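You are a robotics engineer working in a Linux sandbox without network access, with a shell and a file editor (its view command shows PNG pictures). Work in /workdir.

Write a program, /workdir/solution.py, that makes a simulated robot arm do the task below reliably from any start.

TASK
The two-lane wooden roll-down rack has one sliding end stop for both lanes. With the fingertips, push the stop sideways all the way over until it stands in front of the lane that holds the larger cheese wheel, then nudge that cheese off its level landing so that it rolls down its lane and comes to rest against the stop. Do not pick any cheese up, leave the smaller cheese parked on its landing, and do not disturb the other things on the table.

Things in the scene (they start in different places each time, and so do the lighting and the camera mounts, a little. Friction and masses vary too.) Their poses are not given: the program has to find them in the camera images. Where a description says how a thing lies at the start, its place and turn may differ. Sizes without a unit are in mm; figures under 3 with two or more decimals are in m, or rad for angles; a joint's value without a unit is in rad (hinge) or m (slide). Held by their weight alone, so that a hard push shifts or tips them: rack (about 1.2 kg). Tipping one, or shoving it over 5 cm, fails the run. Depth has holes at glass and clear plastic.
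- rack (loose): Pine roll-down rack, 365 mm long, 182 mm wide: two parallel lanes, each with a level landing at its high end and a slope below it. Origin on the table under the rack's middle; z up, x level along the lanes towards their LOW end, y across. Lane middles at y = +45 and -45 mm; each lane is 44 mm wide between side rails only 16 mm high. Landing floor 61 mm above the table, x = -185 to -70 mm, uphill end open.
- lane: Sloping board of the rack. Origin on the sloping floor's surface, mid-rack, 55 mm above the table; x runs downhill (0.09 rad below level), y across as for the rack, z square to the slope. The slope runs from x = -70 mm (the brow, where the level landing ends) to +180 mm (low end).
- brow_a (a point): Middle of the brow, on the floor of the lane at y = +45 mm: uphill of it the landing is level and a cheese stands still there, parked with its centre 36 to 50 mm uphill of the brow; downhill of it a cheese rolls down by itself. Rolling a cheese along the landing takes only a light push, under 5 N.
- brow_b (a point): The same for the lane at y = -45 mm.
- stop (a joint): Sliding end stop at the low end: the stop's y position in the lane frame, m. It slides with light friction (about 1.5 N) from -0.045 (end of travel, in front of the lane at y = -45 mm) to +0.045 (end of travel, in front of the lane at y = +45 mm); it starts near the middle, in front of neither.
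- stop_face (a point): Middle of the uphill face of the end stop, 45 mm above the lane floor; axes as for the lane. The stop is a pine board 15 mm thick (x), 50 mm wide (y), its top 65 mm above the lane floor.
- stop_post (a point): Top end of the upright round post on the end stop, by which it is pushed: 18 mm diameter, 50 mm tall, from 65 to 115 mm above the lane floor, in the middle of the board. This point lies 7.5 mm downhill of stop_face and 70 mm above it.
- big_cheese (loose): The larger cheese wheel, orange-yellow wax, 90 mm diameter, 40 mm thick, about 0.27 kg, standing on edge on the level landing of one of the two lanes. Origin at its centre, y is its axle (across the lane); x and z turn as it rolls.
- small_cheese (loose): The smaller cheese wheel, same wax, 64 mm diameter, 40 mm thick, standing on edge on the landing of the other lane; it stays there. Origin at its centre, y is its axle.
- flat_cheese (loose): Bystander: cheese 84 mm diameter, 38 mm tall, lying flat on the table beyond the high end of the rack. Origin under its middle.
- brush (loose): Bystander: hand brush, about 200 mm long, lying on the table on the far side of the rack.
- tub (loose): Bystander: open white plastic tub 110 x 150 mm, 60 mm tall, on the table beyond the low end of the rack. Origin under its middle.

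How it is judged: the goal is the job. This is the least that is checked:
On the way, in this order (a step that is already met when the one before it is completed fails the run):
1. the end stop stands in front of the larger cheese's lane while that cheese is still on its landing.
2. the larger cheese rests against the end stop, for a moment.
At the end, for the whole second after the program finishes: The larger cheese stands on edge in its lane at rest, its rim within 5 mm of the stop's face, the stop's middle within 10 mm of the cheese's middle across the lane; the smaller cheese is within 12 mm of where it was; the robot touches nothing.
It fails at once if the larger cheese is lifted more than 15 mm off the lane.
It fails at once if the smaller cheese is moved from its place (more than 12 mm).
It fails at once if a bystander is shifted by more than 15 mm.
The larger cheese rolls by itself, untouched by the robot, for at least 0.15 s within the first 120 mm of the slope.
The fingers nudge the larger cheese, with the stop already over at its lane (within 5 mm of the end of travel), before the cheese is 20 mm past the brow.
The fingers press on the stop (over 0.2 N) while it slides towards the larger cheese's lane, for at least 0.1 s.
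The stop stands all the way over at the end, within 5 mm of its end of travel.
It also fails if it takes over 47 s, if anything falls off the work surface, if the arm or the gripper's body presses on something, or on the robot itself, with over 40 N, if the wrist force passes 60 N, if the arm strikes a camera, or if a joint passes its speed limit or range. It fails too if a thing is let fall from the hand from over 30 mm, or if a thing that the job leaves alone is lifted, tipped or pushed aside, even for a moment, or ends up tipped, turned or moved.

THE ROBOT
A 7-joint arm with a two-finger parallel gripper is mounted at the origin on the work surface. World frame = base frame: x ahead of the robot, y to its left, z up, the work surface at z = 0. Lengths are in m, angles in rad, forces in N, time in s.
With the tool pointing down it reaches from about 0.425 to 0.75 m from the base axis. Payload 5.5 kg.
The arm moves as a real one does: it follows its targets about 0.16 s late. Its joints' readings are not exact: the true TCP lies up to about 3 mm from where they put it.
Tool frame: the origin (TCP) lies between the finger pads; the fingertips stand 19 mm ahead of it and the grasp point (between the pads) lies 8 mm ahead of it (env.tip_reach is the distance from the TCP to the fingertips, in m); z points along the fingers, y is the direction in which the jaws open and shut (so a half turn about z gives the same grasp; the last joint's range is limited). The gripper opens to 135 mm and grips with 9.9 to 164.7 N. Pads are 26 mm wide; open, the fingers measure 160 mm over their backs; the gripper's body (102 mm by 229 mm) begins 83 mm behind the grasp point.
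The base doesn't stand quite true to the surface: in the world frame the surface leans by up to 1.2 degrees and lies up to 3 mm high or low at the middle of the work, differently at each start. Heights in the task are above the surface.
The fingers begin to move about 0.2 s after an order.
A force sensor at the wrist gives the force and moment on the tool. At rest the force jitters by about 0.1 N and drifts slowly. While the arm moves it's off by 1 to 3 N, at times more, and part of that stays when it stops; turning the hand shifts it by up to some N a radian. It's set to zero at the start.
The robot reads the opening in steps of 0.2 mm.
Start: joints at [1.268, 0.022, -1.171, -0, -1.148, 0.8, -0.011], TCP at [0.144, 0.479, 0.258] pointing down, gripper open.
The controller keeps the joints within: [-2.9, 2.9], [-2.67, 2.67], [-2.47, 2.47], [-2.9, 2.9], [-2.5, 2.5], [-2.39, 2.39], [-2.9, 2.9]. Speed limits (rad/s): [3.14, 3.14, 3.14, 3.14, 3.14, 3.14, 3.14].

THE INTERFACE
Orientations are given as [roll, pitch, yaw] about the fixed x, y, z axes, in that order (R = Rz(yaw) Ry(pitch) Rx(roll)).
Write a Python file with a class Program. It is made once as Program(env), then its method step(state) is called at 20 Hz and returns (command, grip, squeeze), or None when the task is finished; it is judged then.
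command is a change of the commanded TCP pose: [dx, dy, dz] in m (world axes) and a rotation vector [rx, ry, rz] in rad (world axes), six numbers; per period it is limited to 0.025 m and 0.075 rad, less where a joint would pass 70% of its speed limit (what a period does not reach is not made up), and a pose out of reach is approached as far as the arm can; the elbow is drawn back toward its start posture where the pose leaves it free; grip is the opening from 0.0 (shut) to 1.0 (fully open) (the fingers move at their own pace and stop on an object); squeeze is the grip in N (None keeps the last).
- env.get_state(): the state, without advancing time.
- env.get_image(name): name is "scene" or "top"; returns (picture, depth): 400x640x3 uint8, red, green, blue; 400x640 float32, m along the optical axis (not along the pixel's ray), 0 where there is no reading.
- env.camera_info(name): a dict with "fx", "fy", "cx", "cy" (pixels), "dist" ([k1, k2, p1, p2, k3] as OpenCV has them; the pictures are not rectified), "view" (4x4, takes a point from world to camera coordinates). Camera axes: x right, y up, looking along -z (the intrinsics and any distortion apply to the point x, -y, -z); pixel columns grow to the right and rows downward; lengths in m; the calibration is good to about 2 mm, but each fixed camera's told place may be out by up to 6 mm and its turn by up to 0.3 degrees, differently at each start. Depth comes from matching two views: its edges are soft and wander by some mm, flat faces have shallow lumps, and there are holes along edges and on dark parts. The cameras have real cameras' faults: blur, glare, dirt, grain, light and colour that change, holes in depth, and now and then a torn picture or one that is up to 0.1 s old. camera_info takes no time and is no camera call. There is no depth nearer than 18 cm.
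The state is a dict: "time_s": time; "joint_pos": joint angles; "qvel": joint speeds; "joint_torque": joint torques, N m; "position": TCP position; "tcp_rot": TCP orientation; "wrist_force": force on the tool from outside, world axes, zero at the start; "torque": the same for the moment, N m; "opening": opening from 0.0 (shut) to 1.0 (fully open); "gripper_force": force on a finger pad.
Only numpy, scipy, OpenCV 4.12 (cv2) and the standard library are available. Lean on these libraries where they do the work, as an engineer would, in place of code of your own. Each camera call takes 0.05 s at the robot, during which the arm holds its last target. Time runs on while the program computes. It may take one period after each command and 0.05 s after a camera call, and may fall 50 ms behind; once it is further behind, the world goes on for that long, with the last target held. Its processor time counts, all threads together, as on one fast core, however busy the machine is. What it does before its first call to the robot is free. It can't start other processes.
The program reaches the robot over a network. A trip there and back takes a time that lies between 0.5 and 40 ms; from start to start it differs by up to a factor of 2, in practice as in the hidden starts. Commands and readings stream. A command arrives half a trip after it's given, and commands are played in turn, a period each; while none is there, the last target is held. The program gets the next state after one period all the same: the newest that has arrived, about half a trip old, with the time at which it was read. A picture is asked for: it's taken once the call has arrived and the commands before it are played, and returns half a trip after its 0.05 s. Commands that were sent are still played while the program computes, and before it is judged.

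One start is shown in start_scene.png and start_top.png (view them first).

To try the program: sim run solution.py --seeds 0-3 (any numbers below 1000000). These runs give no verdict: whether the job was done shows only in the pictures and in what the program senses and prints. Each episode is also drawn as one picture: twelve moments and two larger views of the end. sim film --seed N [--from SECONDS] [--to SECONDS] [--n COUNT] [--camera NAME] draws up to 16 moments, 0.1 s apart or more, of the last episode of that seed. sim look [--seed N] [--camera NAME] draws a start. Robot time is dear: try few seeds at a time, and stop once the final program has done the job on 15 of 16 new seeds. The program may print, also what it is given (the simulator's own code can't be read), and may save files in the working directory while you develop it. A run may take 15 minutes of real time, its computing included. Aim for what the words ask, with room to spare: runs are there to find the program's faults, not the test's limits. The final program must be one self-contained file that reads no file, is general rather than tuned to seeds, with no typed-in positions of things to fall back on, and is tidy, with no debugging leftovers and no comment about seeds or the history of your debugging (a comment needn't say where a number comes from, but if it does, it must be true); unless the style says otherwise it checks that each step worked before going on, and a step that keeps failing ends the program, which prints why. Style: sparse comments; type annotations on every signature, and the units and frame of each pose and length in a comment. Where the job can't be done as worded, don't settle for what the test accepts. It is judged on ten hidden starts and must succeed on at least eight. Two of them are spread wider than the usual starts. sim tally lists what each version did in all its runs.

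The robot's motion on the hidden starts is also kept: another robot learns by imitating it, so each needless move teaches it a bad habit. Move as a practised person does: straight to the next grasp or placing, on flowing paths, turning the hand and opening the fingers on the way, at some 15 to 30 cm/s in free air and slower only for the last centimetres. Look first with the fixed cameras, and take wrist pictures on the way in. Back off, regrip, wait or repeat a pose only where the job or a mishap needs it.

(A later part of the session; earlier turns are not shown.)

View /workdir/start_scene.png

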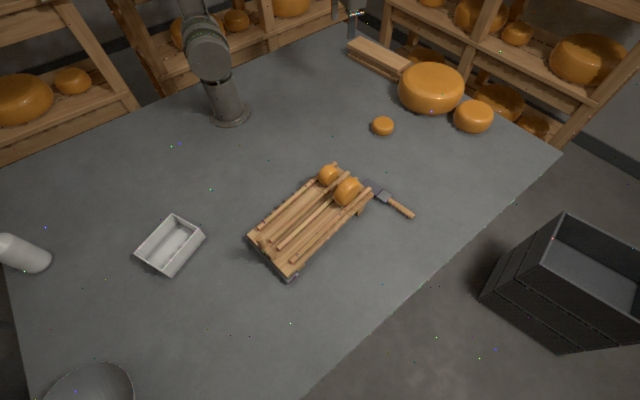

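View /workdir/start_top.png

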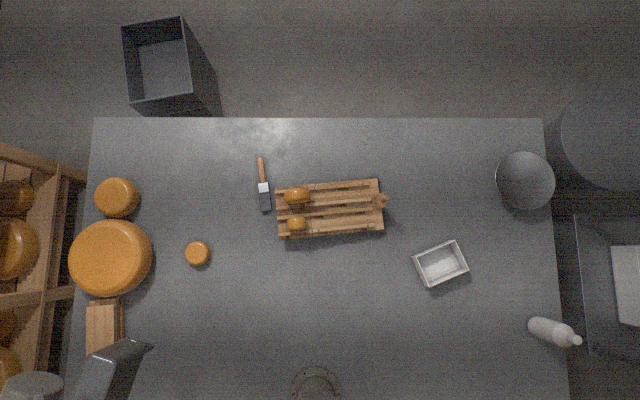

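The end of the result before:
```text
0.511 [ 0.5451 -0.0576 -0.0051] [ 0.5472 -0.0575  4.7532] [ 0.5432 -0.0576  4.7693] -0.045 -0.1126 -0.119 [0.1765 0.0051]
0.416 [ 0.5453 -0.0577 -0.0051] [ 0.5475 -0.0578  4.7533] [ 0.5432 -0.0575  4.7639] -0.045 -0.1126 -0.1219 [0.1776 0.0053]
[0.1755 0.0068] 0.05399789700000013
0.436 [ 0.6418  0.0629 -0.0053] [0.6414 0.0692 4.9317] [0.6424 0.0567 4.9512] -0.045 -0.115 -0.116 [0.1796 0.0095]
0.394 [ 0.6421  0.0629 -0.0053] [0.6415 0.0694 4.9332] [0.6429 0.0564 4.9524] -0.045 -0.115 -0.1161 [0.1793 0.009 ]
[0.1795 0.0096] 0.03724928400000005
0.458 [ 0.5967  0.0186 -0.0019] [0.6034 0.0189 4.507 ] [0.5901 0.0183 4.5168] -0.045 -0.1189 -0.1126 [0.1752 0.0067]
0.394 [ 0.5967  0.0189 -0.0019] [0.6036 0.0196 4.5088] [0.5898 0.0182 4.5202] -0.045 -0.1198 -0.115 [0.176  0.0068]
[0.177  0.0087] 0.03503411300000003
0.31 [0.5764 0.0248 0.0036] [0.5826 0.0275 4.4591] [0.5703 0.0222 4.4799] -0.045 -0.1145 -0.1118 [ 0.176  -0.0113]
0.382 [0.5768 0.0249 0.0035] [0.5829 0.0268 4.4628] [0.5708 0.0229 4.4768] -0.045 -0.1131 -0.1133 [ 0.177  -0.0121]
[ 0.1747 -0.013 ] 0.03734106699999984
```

```bash
cd /workdir; cat solution.py wrap.txt > dev.py; sim run dev.py --seeds 0,3
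cat > show.py <<'E'
import pickle,glob,sys,numpy as np
np.set_printoptions(suppress=True,linewidth=200)
for f in sorted(glob.glob('runs/*'))[-int(sys.argv[1]):][:int(sys.argv[3]) if len(sys.argv)>3 else 99]:
    d=pickle.load(open(f,'rb')); print(f)
    L=d['log']
    for i,l in enumerate(L):
        if not any(k in m['ph'] for k in sys.argv[2].split(',') for m in L[max(0,i-8):i+5]): continue
        R=l['rack']; lo=lambda p:((p-[0,0,.019]-R[:3,3])@R[:3,:3]*1e3).round(1)
        print(round(l['st']['time_s'],2),l['ph'][-22:],lo(l['target']),lo(l['st']['position']),(l['st']['wrist_force']@R[:3,:3]).round(1),(l['st']['torque']@R[:3,:3]).round(3)[2])
E
python3 show.py 2 slide
```

```text
seed 0: ran (16.33 s, 0.18 s of it while the program computed)
  peaks (forces smoothed over 0.04 s; joint_speed as a share of its limit): {'wrist_N': 2.8, 'joint_speed': 0.19}
  printed:
    Done: the larger cheese rests against the stop.
    runs/1799215102.51.pkl t 14.47 rack [0.577 0.025 0.003] -104.0 lane -0.045 post [ 0.1772 -0.0129] [ 0.1762 -0.0425] cheese -0.1137 0.1198 small -0.1107
seed 3: ran (17.47 s, 0.32 s of it while the program computed)
  peaks (forces smoothed over 0.04 s; joint_speed as a share of its limit): {'wrist_N': 3.07, 'joint_speed': 0.19}
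  printed:
    Done: the larger cheese rests against the stop.
    runs/1799215100.50.pkl t 15.44 rack [ 0.545 -0.057 -0.005] -87.2 lane -0.045 post [0.178  0.0052] [ 0.1767 -0.0421] cheese -0.113 0.119 small -0.1201
seed 0 drawn, picture: /workdir/pics/film_7_0.png
seed 3 drawn, picture: /workdir/pics/film_7_3.png
2 run
runs/1799215100.50.pkl
4.38 t_stop/go_to_post/move [176.3  49.5 125.9] [156.7  48.  147.9] [ 0.8 -0.2 -0.2] -0.001
4.43 t_stop/go_to_post/move [177.5  47.1 124.5] [162.3  49.9 143.4] [ 0.4 -0.1  0.1] 0.01
4.48 t_stop/go_to_post/move [178.   44.3 124. ] [167.2  51.2 139.3] [0.4 0.6 0.4] 0.009
4.53 t_stop/go_to_post/move [178.   42.2 124. ] [171.1  51.5 135.4] [ 0.3  0.4 -0.7] -0.002
4.58 set_stop/slide_stop [178.   40.2 124. ] [173.8  50.5 131.9] [ 0.6  0.8 -0.3] -0.003
4.63 set_stop/slide_stop [178.   38.2 124. ] [175.6  48.8 128.6] [ 0.1 -0.7  0.2] -0.007
4.68 set_stop/slide_stop [178.   36.2 124. ] [176.8  46.8 124.8] [ 0.8  0.5 -0.2] 0.001
4.73 set_stop/slide_stop [178.   34.2 124. ] [177.5  44.9 122.1] [ 0.2 -0.1 -1.8] 0.002
4.78 set_stop/slide_stop [178.   32.2 124. ] [178.   43.1 121.3] [ 0.8  0.3 -0.8] -0.004
4.83 set_stop/slide_stop [178.   30.2 124. ] [178.   40.8 121.4] [-0.3 -0.  -0.9] 0.006
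4.88 set_stop/slide_stop [178.   28.2 124. ] [177.9  38.4 121.9] [-0.3  0.  -0.3] 0.007
4.93 set_stop/slide_stop [178.   26.2 124. ] [177.8  36.3 122.5] [ 0.2  0.  -0.5] 0.005
4.98 set_stop/slide_stop [178.   24.2 124. ] [177.8  34.2 123.1] [ 0.1 -0.1 -0.4] -0.005
5.03 set_stop/slide_stop [178.   22.2 124. ] [177.8  32.1 123.5] [ 0.3  0.3 -0.6] 0.011
5.08 set_stop/slide_stop [178.   20.2 124. ] [177.8  30.  123.8] [ 0.7  0.5 -0. ] 0.002
5.13 set_stop/slide_stop [178.   18.2 124. ] [177.7  27.9 124.1] [ 0.4  0.6 -0.2] -0.002
5.18 set_stop/slide_stop [178.   16.2 124. ] [177.7  25.9 124.2] [ 0.5 -0.  -0.2] -0.006
5.23 set_stop/slide_stop [178.   14.2 124. ] [177.7  23.8 124.4] [ 0.9 -0.  -0.1] -0.003
5.28 set_stop/slide_stop [178.   12.2 124. ] [177.7  21.9 124.5] [-0.   1.5 -1.4] -0.015
5.33 set_stop/slide_stop [178.   10.2 124. ] [177.8  20.1 124.5] [-0.7  2.3 -1.3] -0.0
5.38 set_stop/slide_stop [178.    8.2 124. ] [177.7  18.  124.5] [-0.3  2.3 -1.2] -0.01
5.43 set_stop/slide_stop [178.    6.2 124. ] [177.7  15.9 124.5] [-0.3  1.9 -1.1] -0.011
5.48 set_stop/slide_stop [178.    4.2 124. ] [177.7  13.8 124.5] [-0.3  1.7 -1.4] -0.016
5.53 set_stop/slide_stop [178.    2.2 124. ] [177.7  11.8 124.5] [-0.5  1.9 -1.7] -0.008
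5.58 set_stop/slide_stop [178.    0.2 124. ] [177.6   9.7 124.5] [-0.4  2.  -1.6] -0.017
5.63 set_stop/slide_stop [178.   -1.8 124. ] [177.6   7.7 124.5] [-0.4  1.9 -1.5] -0.021
5.68 set_stop/slide_stop [178.   -3.8 124. ] [177.6   5.6 124.5] [-0.7  1.6 -1.3] -0.015
5.73 set_stop/slide_stop [178.   -5.8 124. ] [177.6   3.6 124.5] [-0.7  1.6 -1.1] -0.021
5.78 set_stop/slide_stop [178.   -7.8 124. ] [177.6   1.6 124.5] [-0.5  1.9 -1.7] -0.032
5.83 set_stop/slide_stop [178.   -9.8 124. ] [177.6  -0.5 124.5] [-0.9  1.9 -1.8] -0.014
5.88 set_stop/slide_stop [178.  -11.8 124. ] [177.6  -2.5 124.5] [-1.7  1.3 -1.7] -0.031
5.93 set_stop/slide_stop [178.  -13.8 124. ] [177.6  -4.5 124.5] [-1.7  1.8 -1.5] -0.028
5.98 set_stop/slide_stop [178.  -15.8 124. ] [177.6  -6.5 124.5] [-1.5  1.6 -1.5] -0.024
6.03 set_stop/slide_stop [178.  -16.5 124. ] [177.5  -8.5 124.5] [-1.5  1.5 -1.5] -0.033
6.08 set_stop/slide_stop [178.  -17.2 124. ] [177.5 -10.5 124.5] [-1.5  1.7 -1.9] -0.04
6.13 set_stop/slide_stop [178.  -17.9 124. ] [177.5 -12.5 124.6] [-1.2  1.6 -1.5] -0.05
6.18 set_stop/slide_stop [178.  -18.6 124. ] [177.5 -14.1 124.6] [-1.1  1.7 -1.3] -0.036
6.23 set_stop/slide_stop [178.  -19.3 124. ] [177.6 -15.3 124.6] [-1.6  1.1 -1.3] -0.032
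6.28 set_stop/slide_stop [178. -20. 124.] [177.6 -16.3 124.6] [-1.9  1.6 -1.2] -0.036
6.33 set_stop/slide_stop [178.  -20.7 124. ] [177.6 -17.2 124.6] [-1.9  1.5 -1.4] -0.05
6.38 set_stop/slide_stop [178.  -21.4 124. ] [177.6 -17.9 124.6] [-2.1  1.8 -1.2] -0.057
6.43 set_stop/slide_stop [178.  -22.1 124. ] [177.6 -18.7 124.6] [-1.9  1.8 -1.1] -0.041
6.48 set_stop/slide_stop [178.  -22.8 124. ] [177.6 -19.4 124.6] [-2.   1.7 -0.7] -0.047
6.53 set_stop/slide_stop [178.  -23.5 124. ] [177.6 -20.1 124.6] [-2.   1.4 -0.6] -0.048
6.58 set_stop/slide_stop [178.  -24.2 124. ] [177.6 -20.8 124.6] [-2.3  1.6 -0.5] -0.041
6.63 set_stop/slide_stop [178.  -24.9 124. ] [177.6 -21.5 124.6] [-2.5  2.  -0.4] -0.05
6.68 set_stop/slide_stop [178.  -25.6 124. ] [177.6 -22.2 124.6] [-2.5  1.6 -0.5] -0.046
6.73 set_stop/slide_stop [178.  -26.3 124. ] [177.6 -22.9 124.6] [-2.2  1.9 -0.4] -0.053
6.78 set_stop/slide_stop [178. -27. 124.] [177.6 -23.6 124.6] [-2.2  2.  -0.5] -0.038
6.83 set_stop/slide_stop [178.  -27.7 124. ] [177.6 -24.3 124.6] [-2.3  1.5 -0.5] -0.041
6.88 set_stop/slide_stop [178.  -28.4 124. ] [177.6 -25.  124.6] [-2.2  1.6 -0.7] -0.045
6.93 set_stop/slide_stop [178.  -29.1 124. ] [177.7 -25.5 124.6] [-1.6  2.4 -0.7] -0.023
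6.98 set_stop/slide_stop [178.  -29.8 124. ] [177.8 -26.1 124.6] [-1.3  2.4 -0.9] -0.03
7.03 set_stop/slide_stop [178.  -30.5 124. ] [177.8 -26.8 124.6] [-0.5  2.3 -1. ] -0.026
7.08 set_stop/slide_stop [178.  -31.2 124. ] [177.9 -27.6 124.6] [-0.4  2.5 -0.8] -0.022
7.13 set_stop/slide_stop [178.  -31.9 124. ] [177.9 -28.3 124.6] [-0.3  2.6 -1.3] -0.023
7.18 set_stop/slide_stop [178.  -32.6 124. ] [177.8 -29.  124.6] [-0.3  2.3 -0.9] -0.009
7.23 set_stop/slide_stop [178.  -33.3 124. ] [177.8 -29.8 124.6] [-0.1  2.6 -0.8] -0.011
7.28 set_stop/slide_stop [178. -34. 124.] [177.8 -30.5 124.6] [-0.   2.6 -0.7] -0.006
7.33 set_stop/slide_stop [178.  -34.7 124. ] [177.8 -31.2 124.6] [-0.1  2.1 -0.5] -0.016
7.38 set_stop/slide_stop [178.  -35.4 124. ] [177.7 -31.9 124.6] [-0.3  2.3 -0.8] -0.019
7.43 set_stop/slide_stop [178.  -36.1 124. ] [177.7 -32.6 124.6] [-0.4  2.5 -0.8] 0.003
7.48 set_stop/slide_stop [178.  -36.8 124. ] [177.7 -33.4 124.6] [-0.3  2.5 -0.6] -0.01
7.53 set_stop/slide_stop [178.  -37.5 124. ] [177.7 -34.1 124.6] [-0.2  2.8 -0.7] -0.026
7.58 set_stop/slide_stop [178.  -38.2 124. ] [177.7 -34.8 124.6] [-0.2  2.5 -0.7] -0.017
7.63 set_stop/slide_stop [178.  -38.9 124. ] [177.7 -35.5 124.6] [-0.5  2.6 -0.6] -0.017
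7.68 set_stop/slide_stop [178.  -39.6 124. ] [177.6 -36.2 124.6] [-0.4  2.2 -0.3] -0.024
7.73 /go_behind_cheese/move [178.  -38.8 124. ] [177.6 -36.9 124.6] [-0.2  2.6 -0.2] -0.021
7.78 /go_behind_cheese/move [178.  -36.3 124. ] [177.6 -37.6 124.6] [-0.2  2.3 -0.4] -0.021
7.83 /go_behind_cheese/move [177.9 -32.1 124. ] [177.6 -38.3 124.6] [-0.1  2.2 -0.5] -0.022
7.88 /go_behind_cheese/move [176.9 -28.6 124.6] [177.6 -38.5 124.6] [ 0.1  2.2 -0.3] -0.015
7.93 /go_behind_cheese/move [174.9 -26.5 125.7] [177.6 -38.5 124.6] [-0.2  2.1 -0.4] -0.01
7.98 /go_behind_cheese/move [171.5 -25.6 127.5] [177.8 -38.2 124.6] [-0.3 -1.3 -0.2] -0.01
8.03 /go_behind_cheese/move [166.6 -25.6 130.2] [178.3 -36.4 124.9] [ 0.7 -1.7 -0.3] 0.0
8.08 /go_behind_cheese/move [160.3 -25.6 133.7] [178.2 -33.3 125.4] [ 1.   0.7 -0.4] 0.004
runs/1799215102.51.pkl
4.0 t_stop/go_to_post/move [175.4  31.4 125.9] [157.3  31.  147.2] [ 0.6  0.2 -0.3] 0.004
4.05 t_stop/go_to_post/move [176.7  29.  124.5] [162.2  31.5 141.4] [ 1.2  1.3 -0.2] 0.021
4.1 t_stop/go_to_post/move [177.1  26.2 124. ] [166.6  31.8 136.3] [ 1.6  1.7 -0.6] 0.014
4.15 t_stop/go_to_post/move [177.2  24.1 124. ] [170.1  31.6 132.2] [1.9 1.6 0.1] 0.004
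4.2 set_stop/slide_stop [177.2  22.1 124. ] [172.7  30.6 128. ] [1.7 2.  0.8] 0.011
4.25 set_stop/slide_stop [177.2  20.1 124. ] [174.5  29.  123.8] [ 1.8  0.9 -1.2] 0.022
4.3 set_stop/slide_stop [177.2  18.1 124. ] [175.6  27.8 121.7] [ 1.2  1.1 -0.9] 0.009
4.35 set_stop/slide_stop [177.2  16.1 124. ] [176.2  26.5 121.4] [ 1.3  1.8 -0.7] 0.005
4.4 set_stop/slide_stop [177.2  14.1 124. ] [176.5  24.4 121.7] [ 0.8  0.7 -0.1] 0.021
4.45 set_stop/slide_stop [177.2  12.1 124. ] [176.6  22.1 122.3] [ 0.5  1.2 -0.4] 0.015
4.5 set_stop/slide_stop [177.2  10.1 124. ] [176.6  19.8 122.8] [ 0.8  1.1 -0.2] 0.025
4.55 set_stop/slide_stop [177.2   8.1 124. ] [176.6  17.7 123.3] [ 0.3  1.4 -0.2] 0.017
4.6 set_stop/slide_stop [177.2   6.1 124. ] [176.6  15.6 123.7] [0.5 1.3 0. ] 0.004
4.65 set_stop/slide_stop [177.2   4.1 124. ] [176.7  13.5 124. ] [ 0.8  1.3 -0.2] 0.012
4.7 set_stop/slide_stop [177.2   2.1 124. ] [176.7  11.4 124.2] [1.2 1.  0.2] 0.018
4.75 set_stop/slide_stop [177.2   0.1 124. ] [176.7   9.4 124.3] [1.3 1.  0.3] 0.018
4.8 set_stop/slide_stop [177.2  -1.9 124. ] [176.7   7.3 124.4] [ 0.9  1.4 -0.9] 0.03
4.85 set_stop/slide_stop [177.2  -3.9 124. ] [176.7   5.7 124.5] [ 0.7  3.1 -1.7] 0.02
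4.9 set_stop/slide_stop [177.2  -5.9 124. ] [176.7   3.7 124.5] [ 0.5  3.3 -1.5] 0.03
4.95 set_stop/slide_stop [177.2  -7.9 124. ] [176.7   1.6 124.5] [ 0.1  2.9 -1.8] 0.028
5.0 set_stop/slide_stop [177.2  -9.9 124. ] [176.7  -0.6 124.5] [ 0.5  3.1 -1.6] 0.015
5.05 set_stop/slide_stop [177.2 -11.9 124. ] [176.7  -2.7 124.5] [ 0.6  2.8 -1.6] 0.013
5.1 set_stop/slide_stop [177.2 -13.9 124. ] [176.7  -4.7 124.5] [ 0.4  2.3 -2.1] 0.025
5.15 set_stop/slide_stop [177.2 -15.9 124. ] [176.8  -6.8 124.6] [ 0.9  2.1 -2.1] 0.016
5.2 set_stop/slide_stop [177.2 -16.6 124. ] [176.8  -8.8 124.6] [ 1.   2.9 -1.9] 0.015
5.25 set_stop/slide_stop [177.2 -17.3 124. ] [176.8 -10.9 124.6] [ 1.2  3.  -1.3] 0.022
5.3 set_stop/slide_stop [177.2 -18.  124. ] [176.8 -12.8 124.6] [ 0.6  2.9 -1.8] 0.023
5.35 set_stop/slide_stop [177.2 -18.7 124. ] [176.8 -14.4 124.6] [ 0.3  2.5 -1.3] 0.015
5.4 set_stop/slide_stop [177.2 -19.4 124. ] [176.8 -15.6 124.6] [ 0.2  2.2 -2. ] 0.019
5.45 set_stop/slide_stop [177.2 -20.1 124. ] [176.8 -16.6 124.6] [ 0.5  2.5 -1.4] 0.027
5.5 set_stop/slide_stop [177.2 -20.8 124. ] [176.8 -17.4 124.6] [ 0.7  2.5 -1.5] 0.018
5.55 set_stop/slide_stop [177.2 -21.5 124. ] [176.8 -18.2 124.6] [ 0.4  2.7 -1. ] 0.018
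5.6 set_stop/slide_stop [177.2 -22.2 124. ] [176.8 -18.9 124.6] [ 0.5  2.6 -1.3] 0.028
5.65 set_stop/slide_stop [177.2 -22.9 124. ] [176.8 -19.6 124.6] [ 0.4  2.4 -1.2] 0.025
5.7 set_stop/slide_stop [177.2 -23.6 124. ] [176.8 -20.4 124.6] [ 0.5  2.6 -1.2] 0.017
5.75 set_stop/slide_stop [177.2 -24.3 124. ] [176.8 -21.1 124.6] [ 0.6  2.9 -1.2] 0.026
5.8 set_stop/slide_stop [177.2 -25.  124. ] [176.8 -21.8 124.6] [ 0.4  2.8 -1.2] 0.015
5.85 set_stop/slide_stop [177.2 -25.7 124. ] [176.8 -22.5 124.6] [ 0.4  2.8 -1.3] 0.027
5.9 set_stop/slide_stop [177.2 -26.4 124. ] [176.8 -23.2 124.6] [ 0.7  2.8 -1. ] 0.014
5.95 set_stop/slide_stop [177.2 -27.1 124. ] [176.8 -23.8 124.6] [ 0.2  4.  -1.5] 0.031
6.0 set_stop/slide_stop [177.2 -27.8 124. ] [176.8 -24.4 124.6] [-0.   3.6 -1.4] 0.015
6.05 set_stop/slide_stop [177.2 -28.5 124. ] [176.8 -25.1 124.6] [ 0.2  3.3 -1.6] 0.02
6.1 set_stop/slide_stop [177.2 -29.2 124. ] [176.8 -25.9 124.6] [-0.1  3.3 -1.5] 0.019
6.15 set_stop/slide_stop [177.2 -29.9 124. ] [176.8 -26.6 124.6] [ 0.1  3.2 -1.5] 0.017
6.2 set_stop/slide_stop [177.2 -30.6 124. ] [176.8 -27.3 124.6] [ 0.2  3.3 -1.5] 0.025
6.25 set_stop/slide_stop [177.2 -31.3 124. ] [176.8 -28.1 124.6] [ 0.3  3.1 -1.6] 0.028
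6.3 set_stop/slide_stop [177.2 -32.  124. ] [176.8 -28.8 124.6] [ 0.4  3.1 -1.6] 0.029
6.35 set_stop/slide_stop [177.2 -32.7 124. ] [176.8 -29.5 124.6] [ 0.1  3.3 -1.4] 0.039
6.4 set_stop/slide_stop [177.2 -33.4 124. ] [176.8 -30.2 124.6] [ 0.1  3.3 -1.8] 0.02
6.45 set_stop/slide_stop [177.2 -34.1 124. ] [176.8 -30.9 124.6] [ 0.   3.3 -1.7] 0.021
6.5 set_stop/slide_stop [177.2 -34.8 124. ] [176.8 -31.6 124.6] [ 0.2  3.  -1.6] 0.017
6.55 set_stop/slide_stop [177.2 -35.5 124. ] [176.8 -32.3 124.6] [ 0.5  3.1 -1.6] 0.025
6.6 set_stop/slide_stop [177.2 -36.2 124. ] [176.8 -33.  124.6] [ 0.3  3.2 -1.5] 0.018
6.65 set_stop/slide_stop [177.2 -36.9 124. ] [176.8 -33.7 124.6] [ 0.1  3.5 -1.6] 0.021
6.7 set_stop/slide_stop [177.2 -37.6 124. ] [176.8 -34.4 124.5] [-0.1  3.7 -1.3] 0.014
6.75 set_stop/slide_stop [177.2 -38.3 124. ] [176.8 -35.1 124.6] [ 0.   3.4 -1.4] 0.025
6.8 set_stop/slide_stop [177.2 -39.  124. ] [176.8 -35.8 124.6] [ 0.2  3.2 -1.6] 0.013
6.85 set_stop/slide_stop [177.2 -39.7 124. ] [176.8 -36.5 124.5] [ 0.   3.6 -1.4] 0.026
6.9 /go_behind_cheese/move [177.2 -38.8 124. ] [176.8 -37.2 124.6] [ 0.1  3.1 -1. ] 0.016
6.95 /go_behind_cheese/move [177.2 -36.2 124. ] [176.8 -37.9 124.6] [-0.   3.1 -1.3] 0.023
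7.0 /go_behind_cheese/move [177.1 -31.9 124.1] [176.8 -38.5 124.6] [-0.   2.8 -1.6] 0.018
7.05 /go_behind_cheese/move [176.  -28.5 124.7] [176.8 -38.7 124.6] [ 0.4  3.  -1.4] 0.021
7.1 /go_behind_cheese/move [173.8 -26.4 125.8] [176.8 -38.7 124.6] [ 0.2  2.8 -1.4] 0.014
7.15 /go_behind_cheese/move [170.2 -25.7 127.8] [176.8 -38.  124.5] [0.6 0.2 0.2] 0.014
7.2 /go_behind_cheese/move [165.  -25.7 130.7] [176.9 -35.3 124.6] [ 0.8 -0.3 -0.4] -0.001
7.25 /go_behind_cheese/move [158.3 -25.7 134.4] [176.9 -31.7 125.4] [ 1.7  1.3 -0.9] -0.004
```

View /workdir/pics/film_7_0.png

```bash
cd /workdir; python3 show.py 1 roll | head -60; python3 - <<'E'
import pickle,glob,numpy as np
for f in sorted(glob.glob('runs/*')):
    L=pickle.load(open(f,'rb'))['log']
    for a,b in zip(L[0]['poses'],L[-1]['poses']):
        T=np.linalg.inv(a)@b; print([((T@[x,0,0,1]-[x,0,0,1])[:2]*1e3).round(1) for x in(-.115,.177)])
    print([(round(b['st']['time_s'],1),round(b['cx'],4)) for a,b in zip(L,L[1:]) if a['cx']!=b['cx']])
E
```

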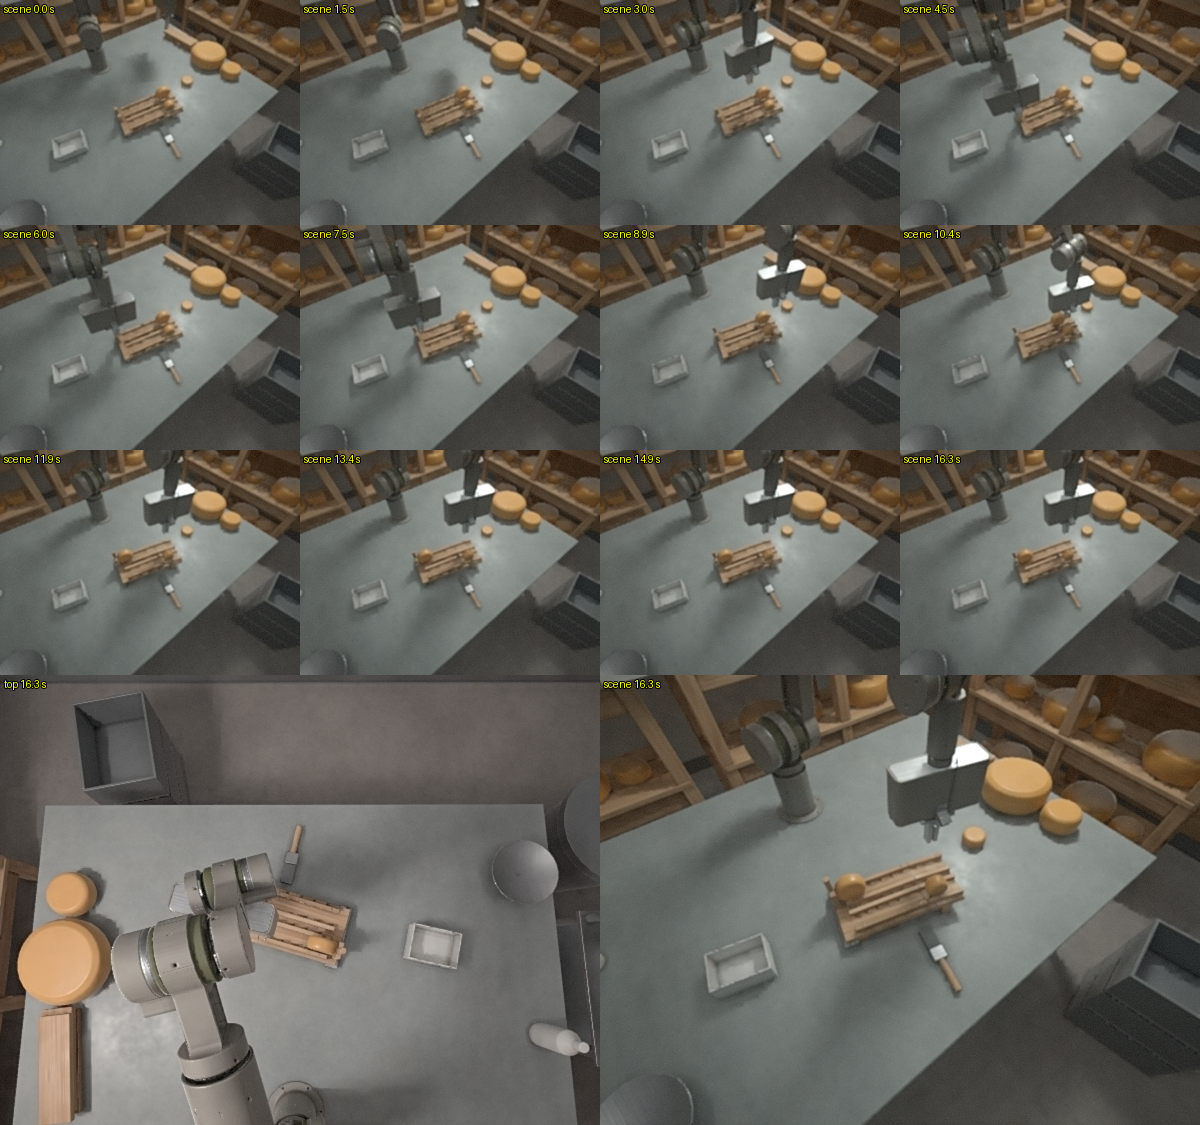

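```text
runs/1799215102.51.pkl
9.15 /go_behind_cheese/move [-192.2  -45.    96.9] [-192.   -44.7  130.8] [0.7 1.5 0.4] 0.008
9.2 /go_behind_cheese/move [-192.2  -45.    92.5] [-192.1  -44.7  122.9] [ 1.5  1.4 -0.4] 0.016
9.25 /go_behind_cheese/move [-192.2  -45.    89.9] [-192.2  -44.8  115.2] [ 0.9  1.1 -0. ] 0.013
9.3 /go_behind_cheese/move [-192.2  -45.    89. ] [-192.3  -44.8  108. ] [ 1.2  1.  -1. ] 0.011
9.35 roll_cheese/move [-191.2  -45.    89.1] [-192.3  -44.9  101.8] [ 0.8  1.4 -0.9] 0.01
9.47 roll_cheese/move [-188.8  -45.    89.4] [-192.3  -45.1   93. ] [ 1.2  1.1 -0.6] 0.023
9.52 roll_cheese/move [-185.4  -45.    89.7] [-192.3  -45.1   91.4] [ 0.9  0.9 -0.5] 0.019
9.57 roll_cheese/move [-182.   -45.    90.1] [-192.2  -45.2   90.4] [1.  1.4 0.4] 0.002
9.62 roll_cheese/move [-178.5  -45.    90.4] [-191.9  -45.6   89. ] [0.7 1.8 0.8] 0.004
9.67 roll_cheese/move [-175.1  -45.    90.8] [-191.1  -46.    87.1] [-0.1  1.5 -0.2] 0.009
9.72 roll_cheese/move [-171.7  -45.    91.1] [-189.2  -45.9   86.1] [ 0.7  0.2 -1.3] 0.008
9.77 roll_cheese/move [-168.3  -45.    91.5] [-186.5  -45.5   86.4] [-0.   1.1 -0.2] 0.018
9.82 roll_cheese/move [-164.8  -45.    91.9] [-182.9  -45.4   87.3] [ 0.5  1.3 -0.4] 0.013
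9.87 roll_cheese/move [-161.4  -45.    92.2] [-179.   -45.5   88.3] [ 0.9  0.7 -0. ] 0.019
9.92 roll_cheese/move [-158.   -45.    92.6] [-175.2  -45.4   89.4] [ 0.4  0.7 -0.5] 0.004
9.97 roll_cheese/move [-154.6  -45.    92.9] [-171.4  -45.2   90.3] [ 0.2 -0.3 -0.9] -0.021
10.02 roll_cheese/move [-151.2  -45.    93.3] [-167.9  -44.9   91.2] [-1.   0.2  0.6] -0.007
10.07 roll_cheese/move [-147.7  -45.    93.6] [-164.2  -44.8   92. ] [-1.1  0.7  1. ] -0.002
10.12 roll_cheese/move [-144.3  -45.    94. ] [-160.6  -44.7   92.6] [-0.8  1.4  0.9] -0.011
10.17 roll_cheese/move [-140.9  -45.    94.4] [-157.   -44.7   93.2] [-1.3  0.3  1.3] -0.0
10.22 roll_cheese/move [-137.5  -45.    94.7] [-153.4  -44.7   93.6] [-0.8  0.1  1.3] 0.003
10.27 roll_cheese/move [-134.   -45.    95.1] [-149.8  -44.7   94. ] [-0.4  0.3  1. ] -0.007
10.32 roll_cheese/move [-130.6  -45.    95.4] [-146.3  -44.8   94.4] [-0.2  0.8  1.4] -0.008
10.37 roll_cheese/move [-127.2  -45.    95.8] [-142.8  -44.8   94.8] [-0.1  1.   1. ] -0.008
10.42 roll_cheese/move [-123.8  -45.    96.1] [-139.4  -44.8   95.1] [-1.   0.6  1.7] -0.005
10.47 roll_cheese/move [-120.3  -45.    96.6] [-135.9  -44.8   95.5] [-1.4  0.8  1.4] -0.012
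10.52 roll_cheese/move [-117.4  -45.    98. ] [-132.4  -44.9   95.8] [-0.7  0.3  1.6] -0.027
10.57 roll_cheese/move [-115.9  -45.   100.5] [-129.   -45.    96.2] [-0.6  0.   1.7] -0.029
10.62 roll_cheese/move [-115.7  -45.   104.6] [-125.6  -45.1   96.6] [0.  0.8 1. ] -0.012
10.67 roll_cheese/move [-115.9  -45.   110.4] [-122.4  -45.    97.4] [1.2 1.8 0.5] 0.018
10.72 roll_cheese/move [-116.2  -45.   117.6] [-119.8  -44.9   98.7] [1.7 0.8 0.3] 0.009
10.77 roll_cheese/move [-116.4  -45.   125. ] [-118.2  -44.6  100.4] [1.4 0.9 0.6] 0.006
10.82 roll_cheese/move [-116.6  -45.   132.4] [-117.3  -44.5  102.1] [ 1.4  1.7 -2. ] -0.003
10.87 roll_cheese/move [-116.9  -45.   139.7] [-116.8  -44.7  106.2] [ 1.7  0.6 -1.8] 0.011
10.92 roll_cheese/move [-117.1  -45.   147.1] [-116.5  -45.2  112.5] [ 1.4  1.7 -1. ] 0.014
10.97 roll_cheese/move [-117.4  -45.   154.5] [-116.5  -45.2  120. ] [ 0.6  1.1 -0.7] 0.012
11.02 roll_cheese/move [-117.6  -45.   161.8] [-116.8  -45.   127.8] [1.2 1.5 0.2] 0.012
11.07 roll_cheese/move [-117.8  -45.   169.2] [-117.1  -44.7  135.7] [ 0.7  1.7 -0.6] 0.011
11.12 roll_cheese/move [-118.1  -45.   176.5] [-117.3  -44.5  143.5] [ 1.8  0.7 -0.3] 0.011
11.17 roll_cheese/move [-118.3  -45.   182.4] [-117.5  -44.5  151.2] [ 0.6 -0.2 -0.6] 0.014
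11.22 roll_cheese/move [-118.4  -45.   186.6] [-117.7  -44.3  159.1] [ 0.4  0.  -1.2] 0.001
11.27 roll_cheese/move [-118.5  -45.   188.9] [-117.9  -44.2  166.8] [1.  0.7 0.6] 0.01
11.32 roll_cheese/move [-118.5  -45.   190. ] [-118.   -44.   174.2] [1.6 0.6 0.6] 0.007
11.37 roll_cheese/wait [-118.5  -45.   190. ] [-118.2  -44.   180.6] [1.3 0.9 0.7] 0.002
11.42 roll_cheese/wait [-118.5  -45.   190. ] [-118.3  -44.   185.6] [ 1.7  1.2 -0. ] 0.011
11.47 roll_cheese/wait [-118.5  -45.   190. ] [-118.3  -44.   189.1] [1.1 1.  0. ] 0.009
11.52 roll_cheese/wait [-118.5  -45.   190. ] [-118.3  -44.   191.3] [1.  0.9 0.2] 0.007
11.57 roll_cheese/wait [-118.5  -45.   190. ] [-118.3  -44.1  192.4] [0.7 0.8 0.3] 0.022
11.62 roll_cheese/wait [-118.5  -45.   190. ] [-118.3  -44.1  193. ] [0.9 0.9 0.6] 0.01
11.67 roll_cheese/wait [-118.5  -45.   190. ] [-118.2  -44.2  192.8] [1.  1.  0.2] 0.015
11.72 roll_cheese/wait [-118.5  -45.   190. ] [-118.2  -44.4  192.3] [1.  1.1 0. ] 0.02
11.77 roll_cheese/wait [-118.5  -45.   190. ] [-118.1  -44.5  191.9] [1.1 1.1 0. ] 0.005
11.96 roll_cheese/wait [-118.5  -45.   190. ] [-118.   -44.6  190.9] [ 0.8  1.4 -0.1] 0.011
12.01 roll_cheese/wait [-118.5  -45.   190. ] [-118.   -44.6  190.8] [ 1.   1.2 -0.2] 0.011
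12.06 roll_cheese/wait [-118.5  -45.   190. ] [-118.   -44.6  190.7] [ 0.7  1.2 -0.1] 0.014
12.11 roll_cheese/wait [-118.5  -45.   190. ] [-118.   -44.6  190.6] [ 0.8  1.2 -0.1] 0.007
12.16 roll_cheese/wait [-118.5  -45.   190. ] [-118.   -44.6  190.6] [ 0.7  1.1 -0.1] 0.004
12.21 roll_cheese/wait [-118.5  -45.   190. ] [-118.   -44.6  190.6] [0.9 1.  0.1] 0.013
12.26 roll_cheese/wait [-118.5  -45.   190. ] [-118.2  -44.7  190.6] [ 0.5  1.  -0. ] 0.013
[array([10.4, -0.3]), array([  9.9, -16.4])]
[array([ 3.4, -1.5]), array([  3.1, -14.3])]
[(12.7, 0.1196), (13.2, 0.1187), (13.8, 0.1183), (14.3, 0.1162), (14.9, 0.1202), (15.4, 0.119)]
[array([11.9, -2.3]), array([ 11.6, -15.8])]
[array([ 3.2, -1. ]), array([  2.9, -15.5])]
[(11.8, 0.1198), (12.3, 0.1213), (12.8, 0.1184), (13.4, 0.1187), (13.9, 0.1147), (14.5, 0.1198)]
```

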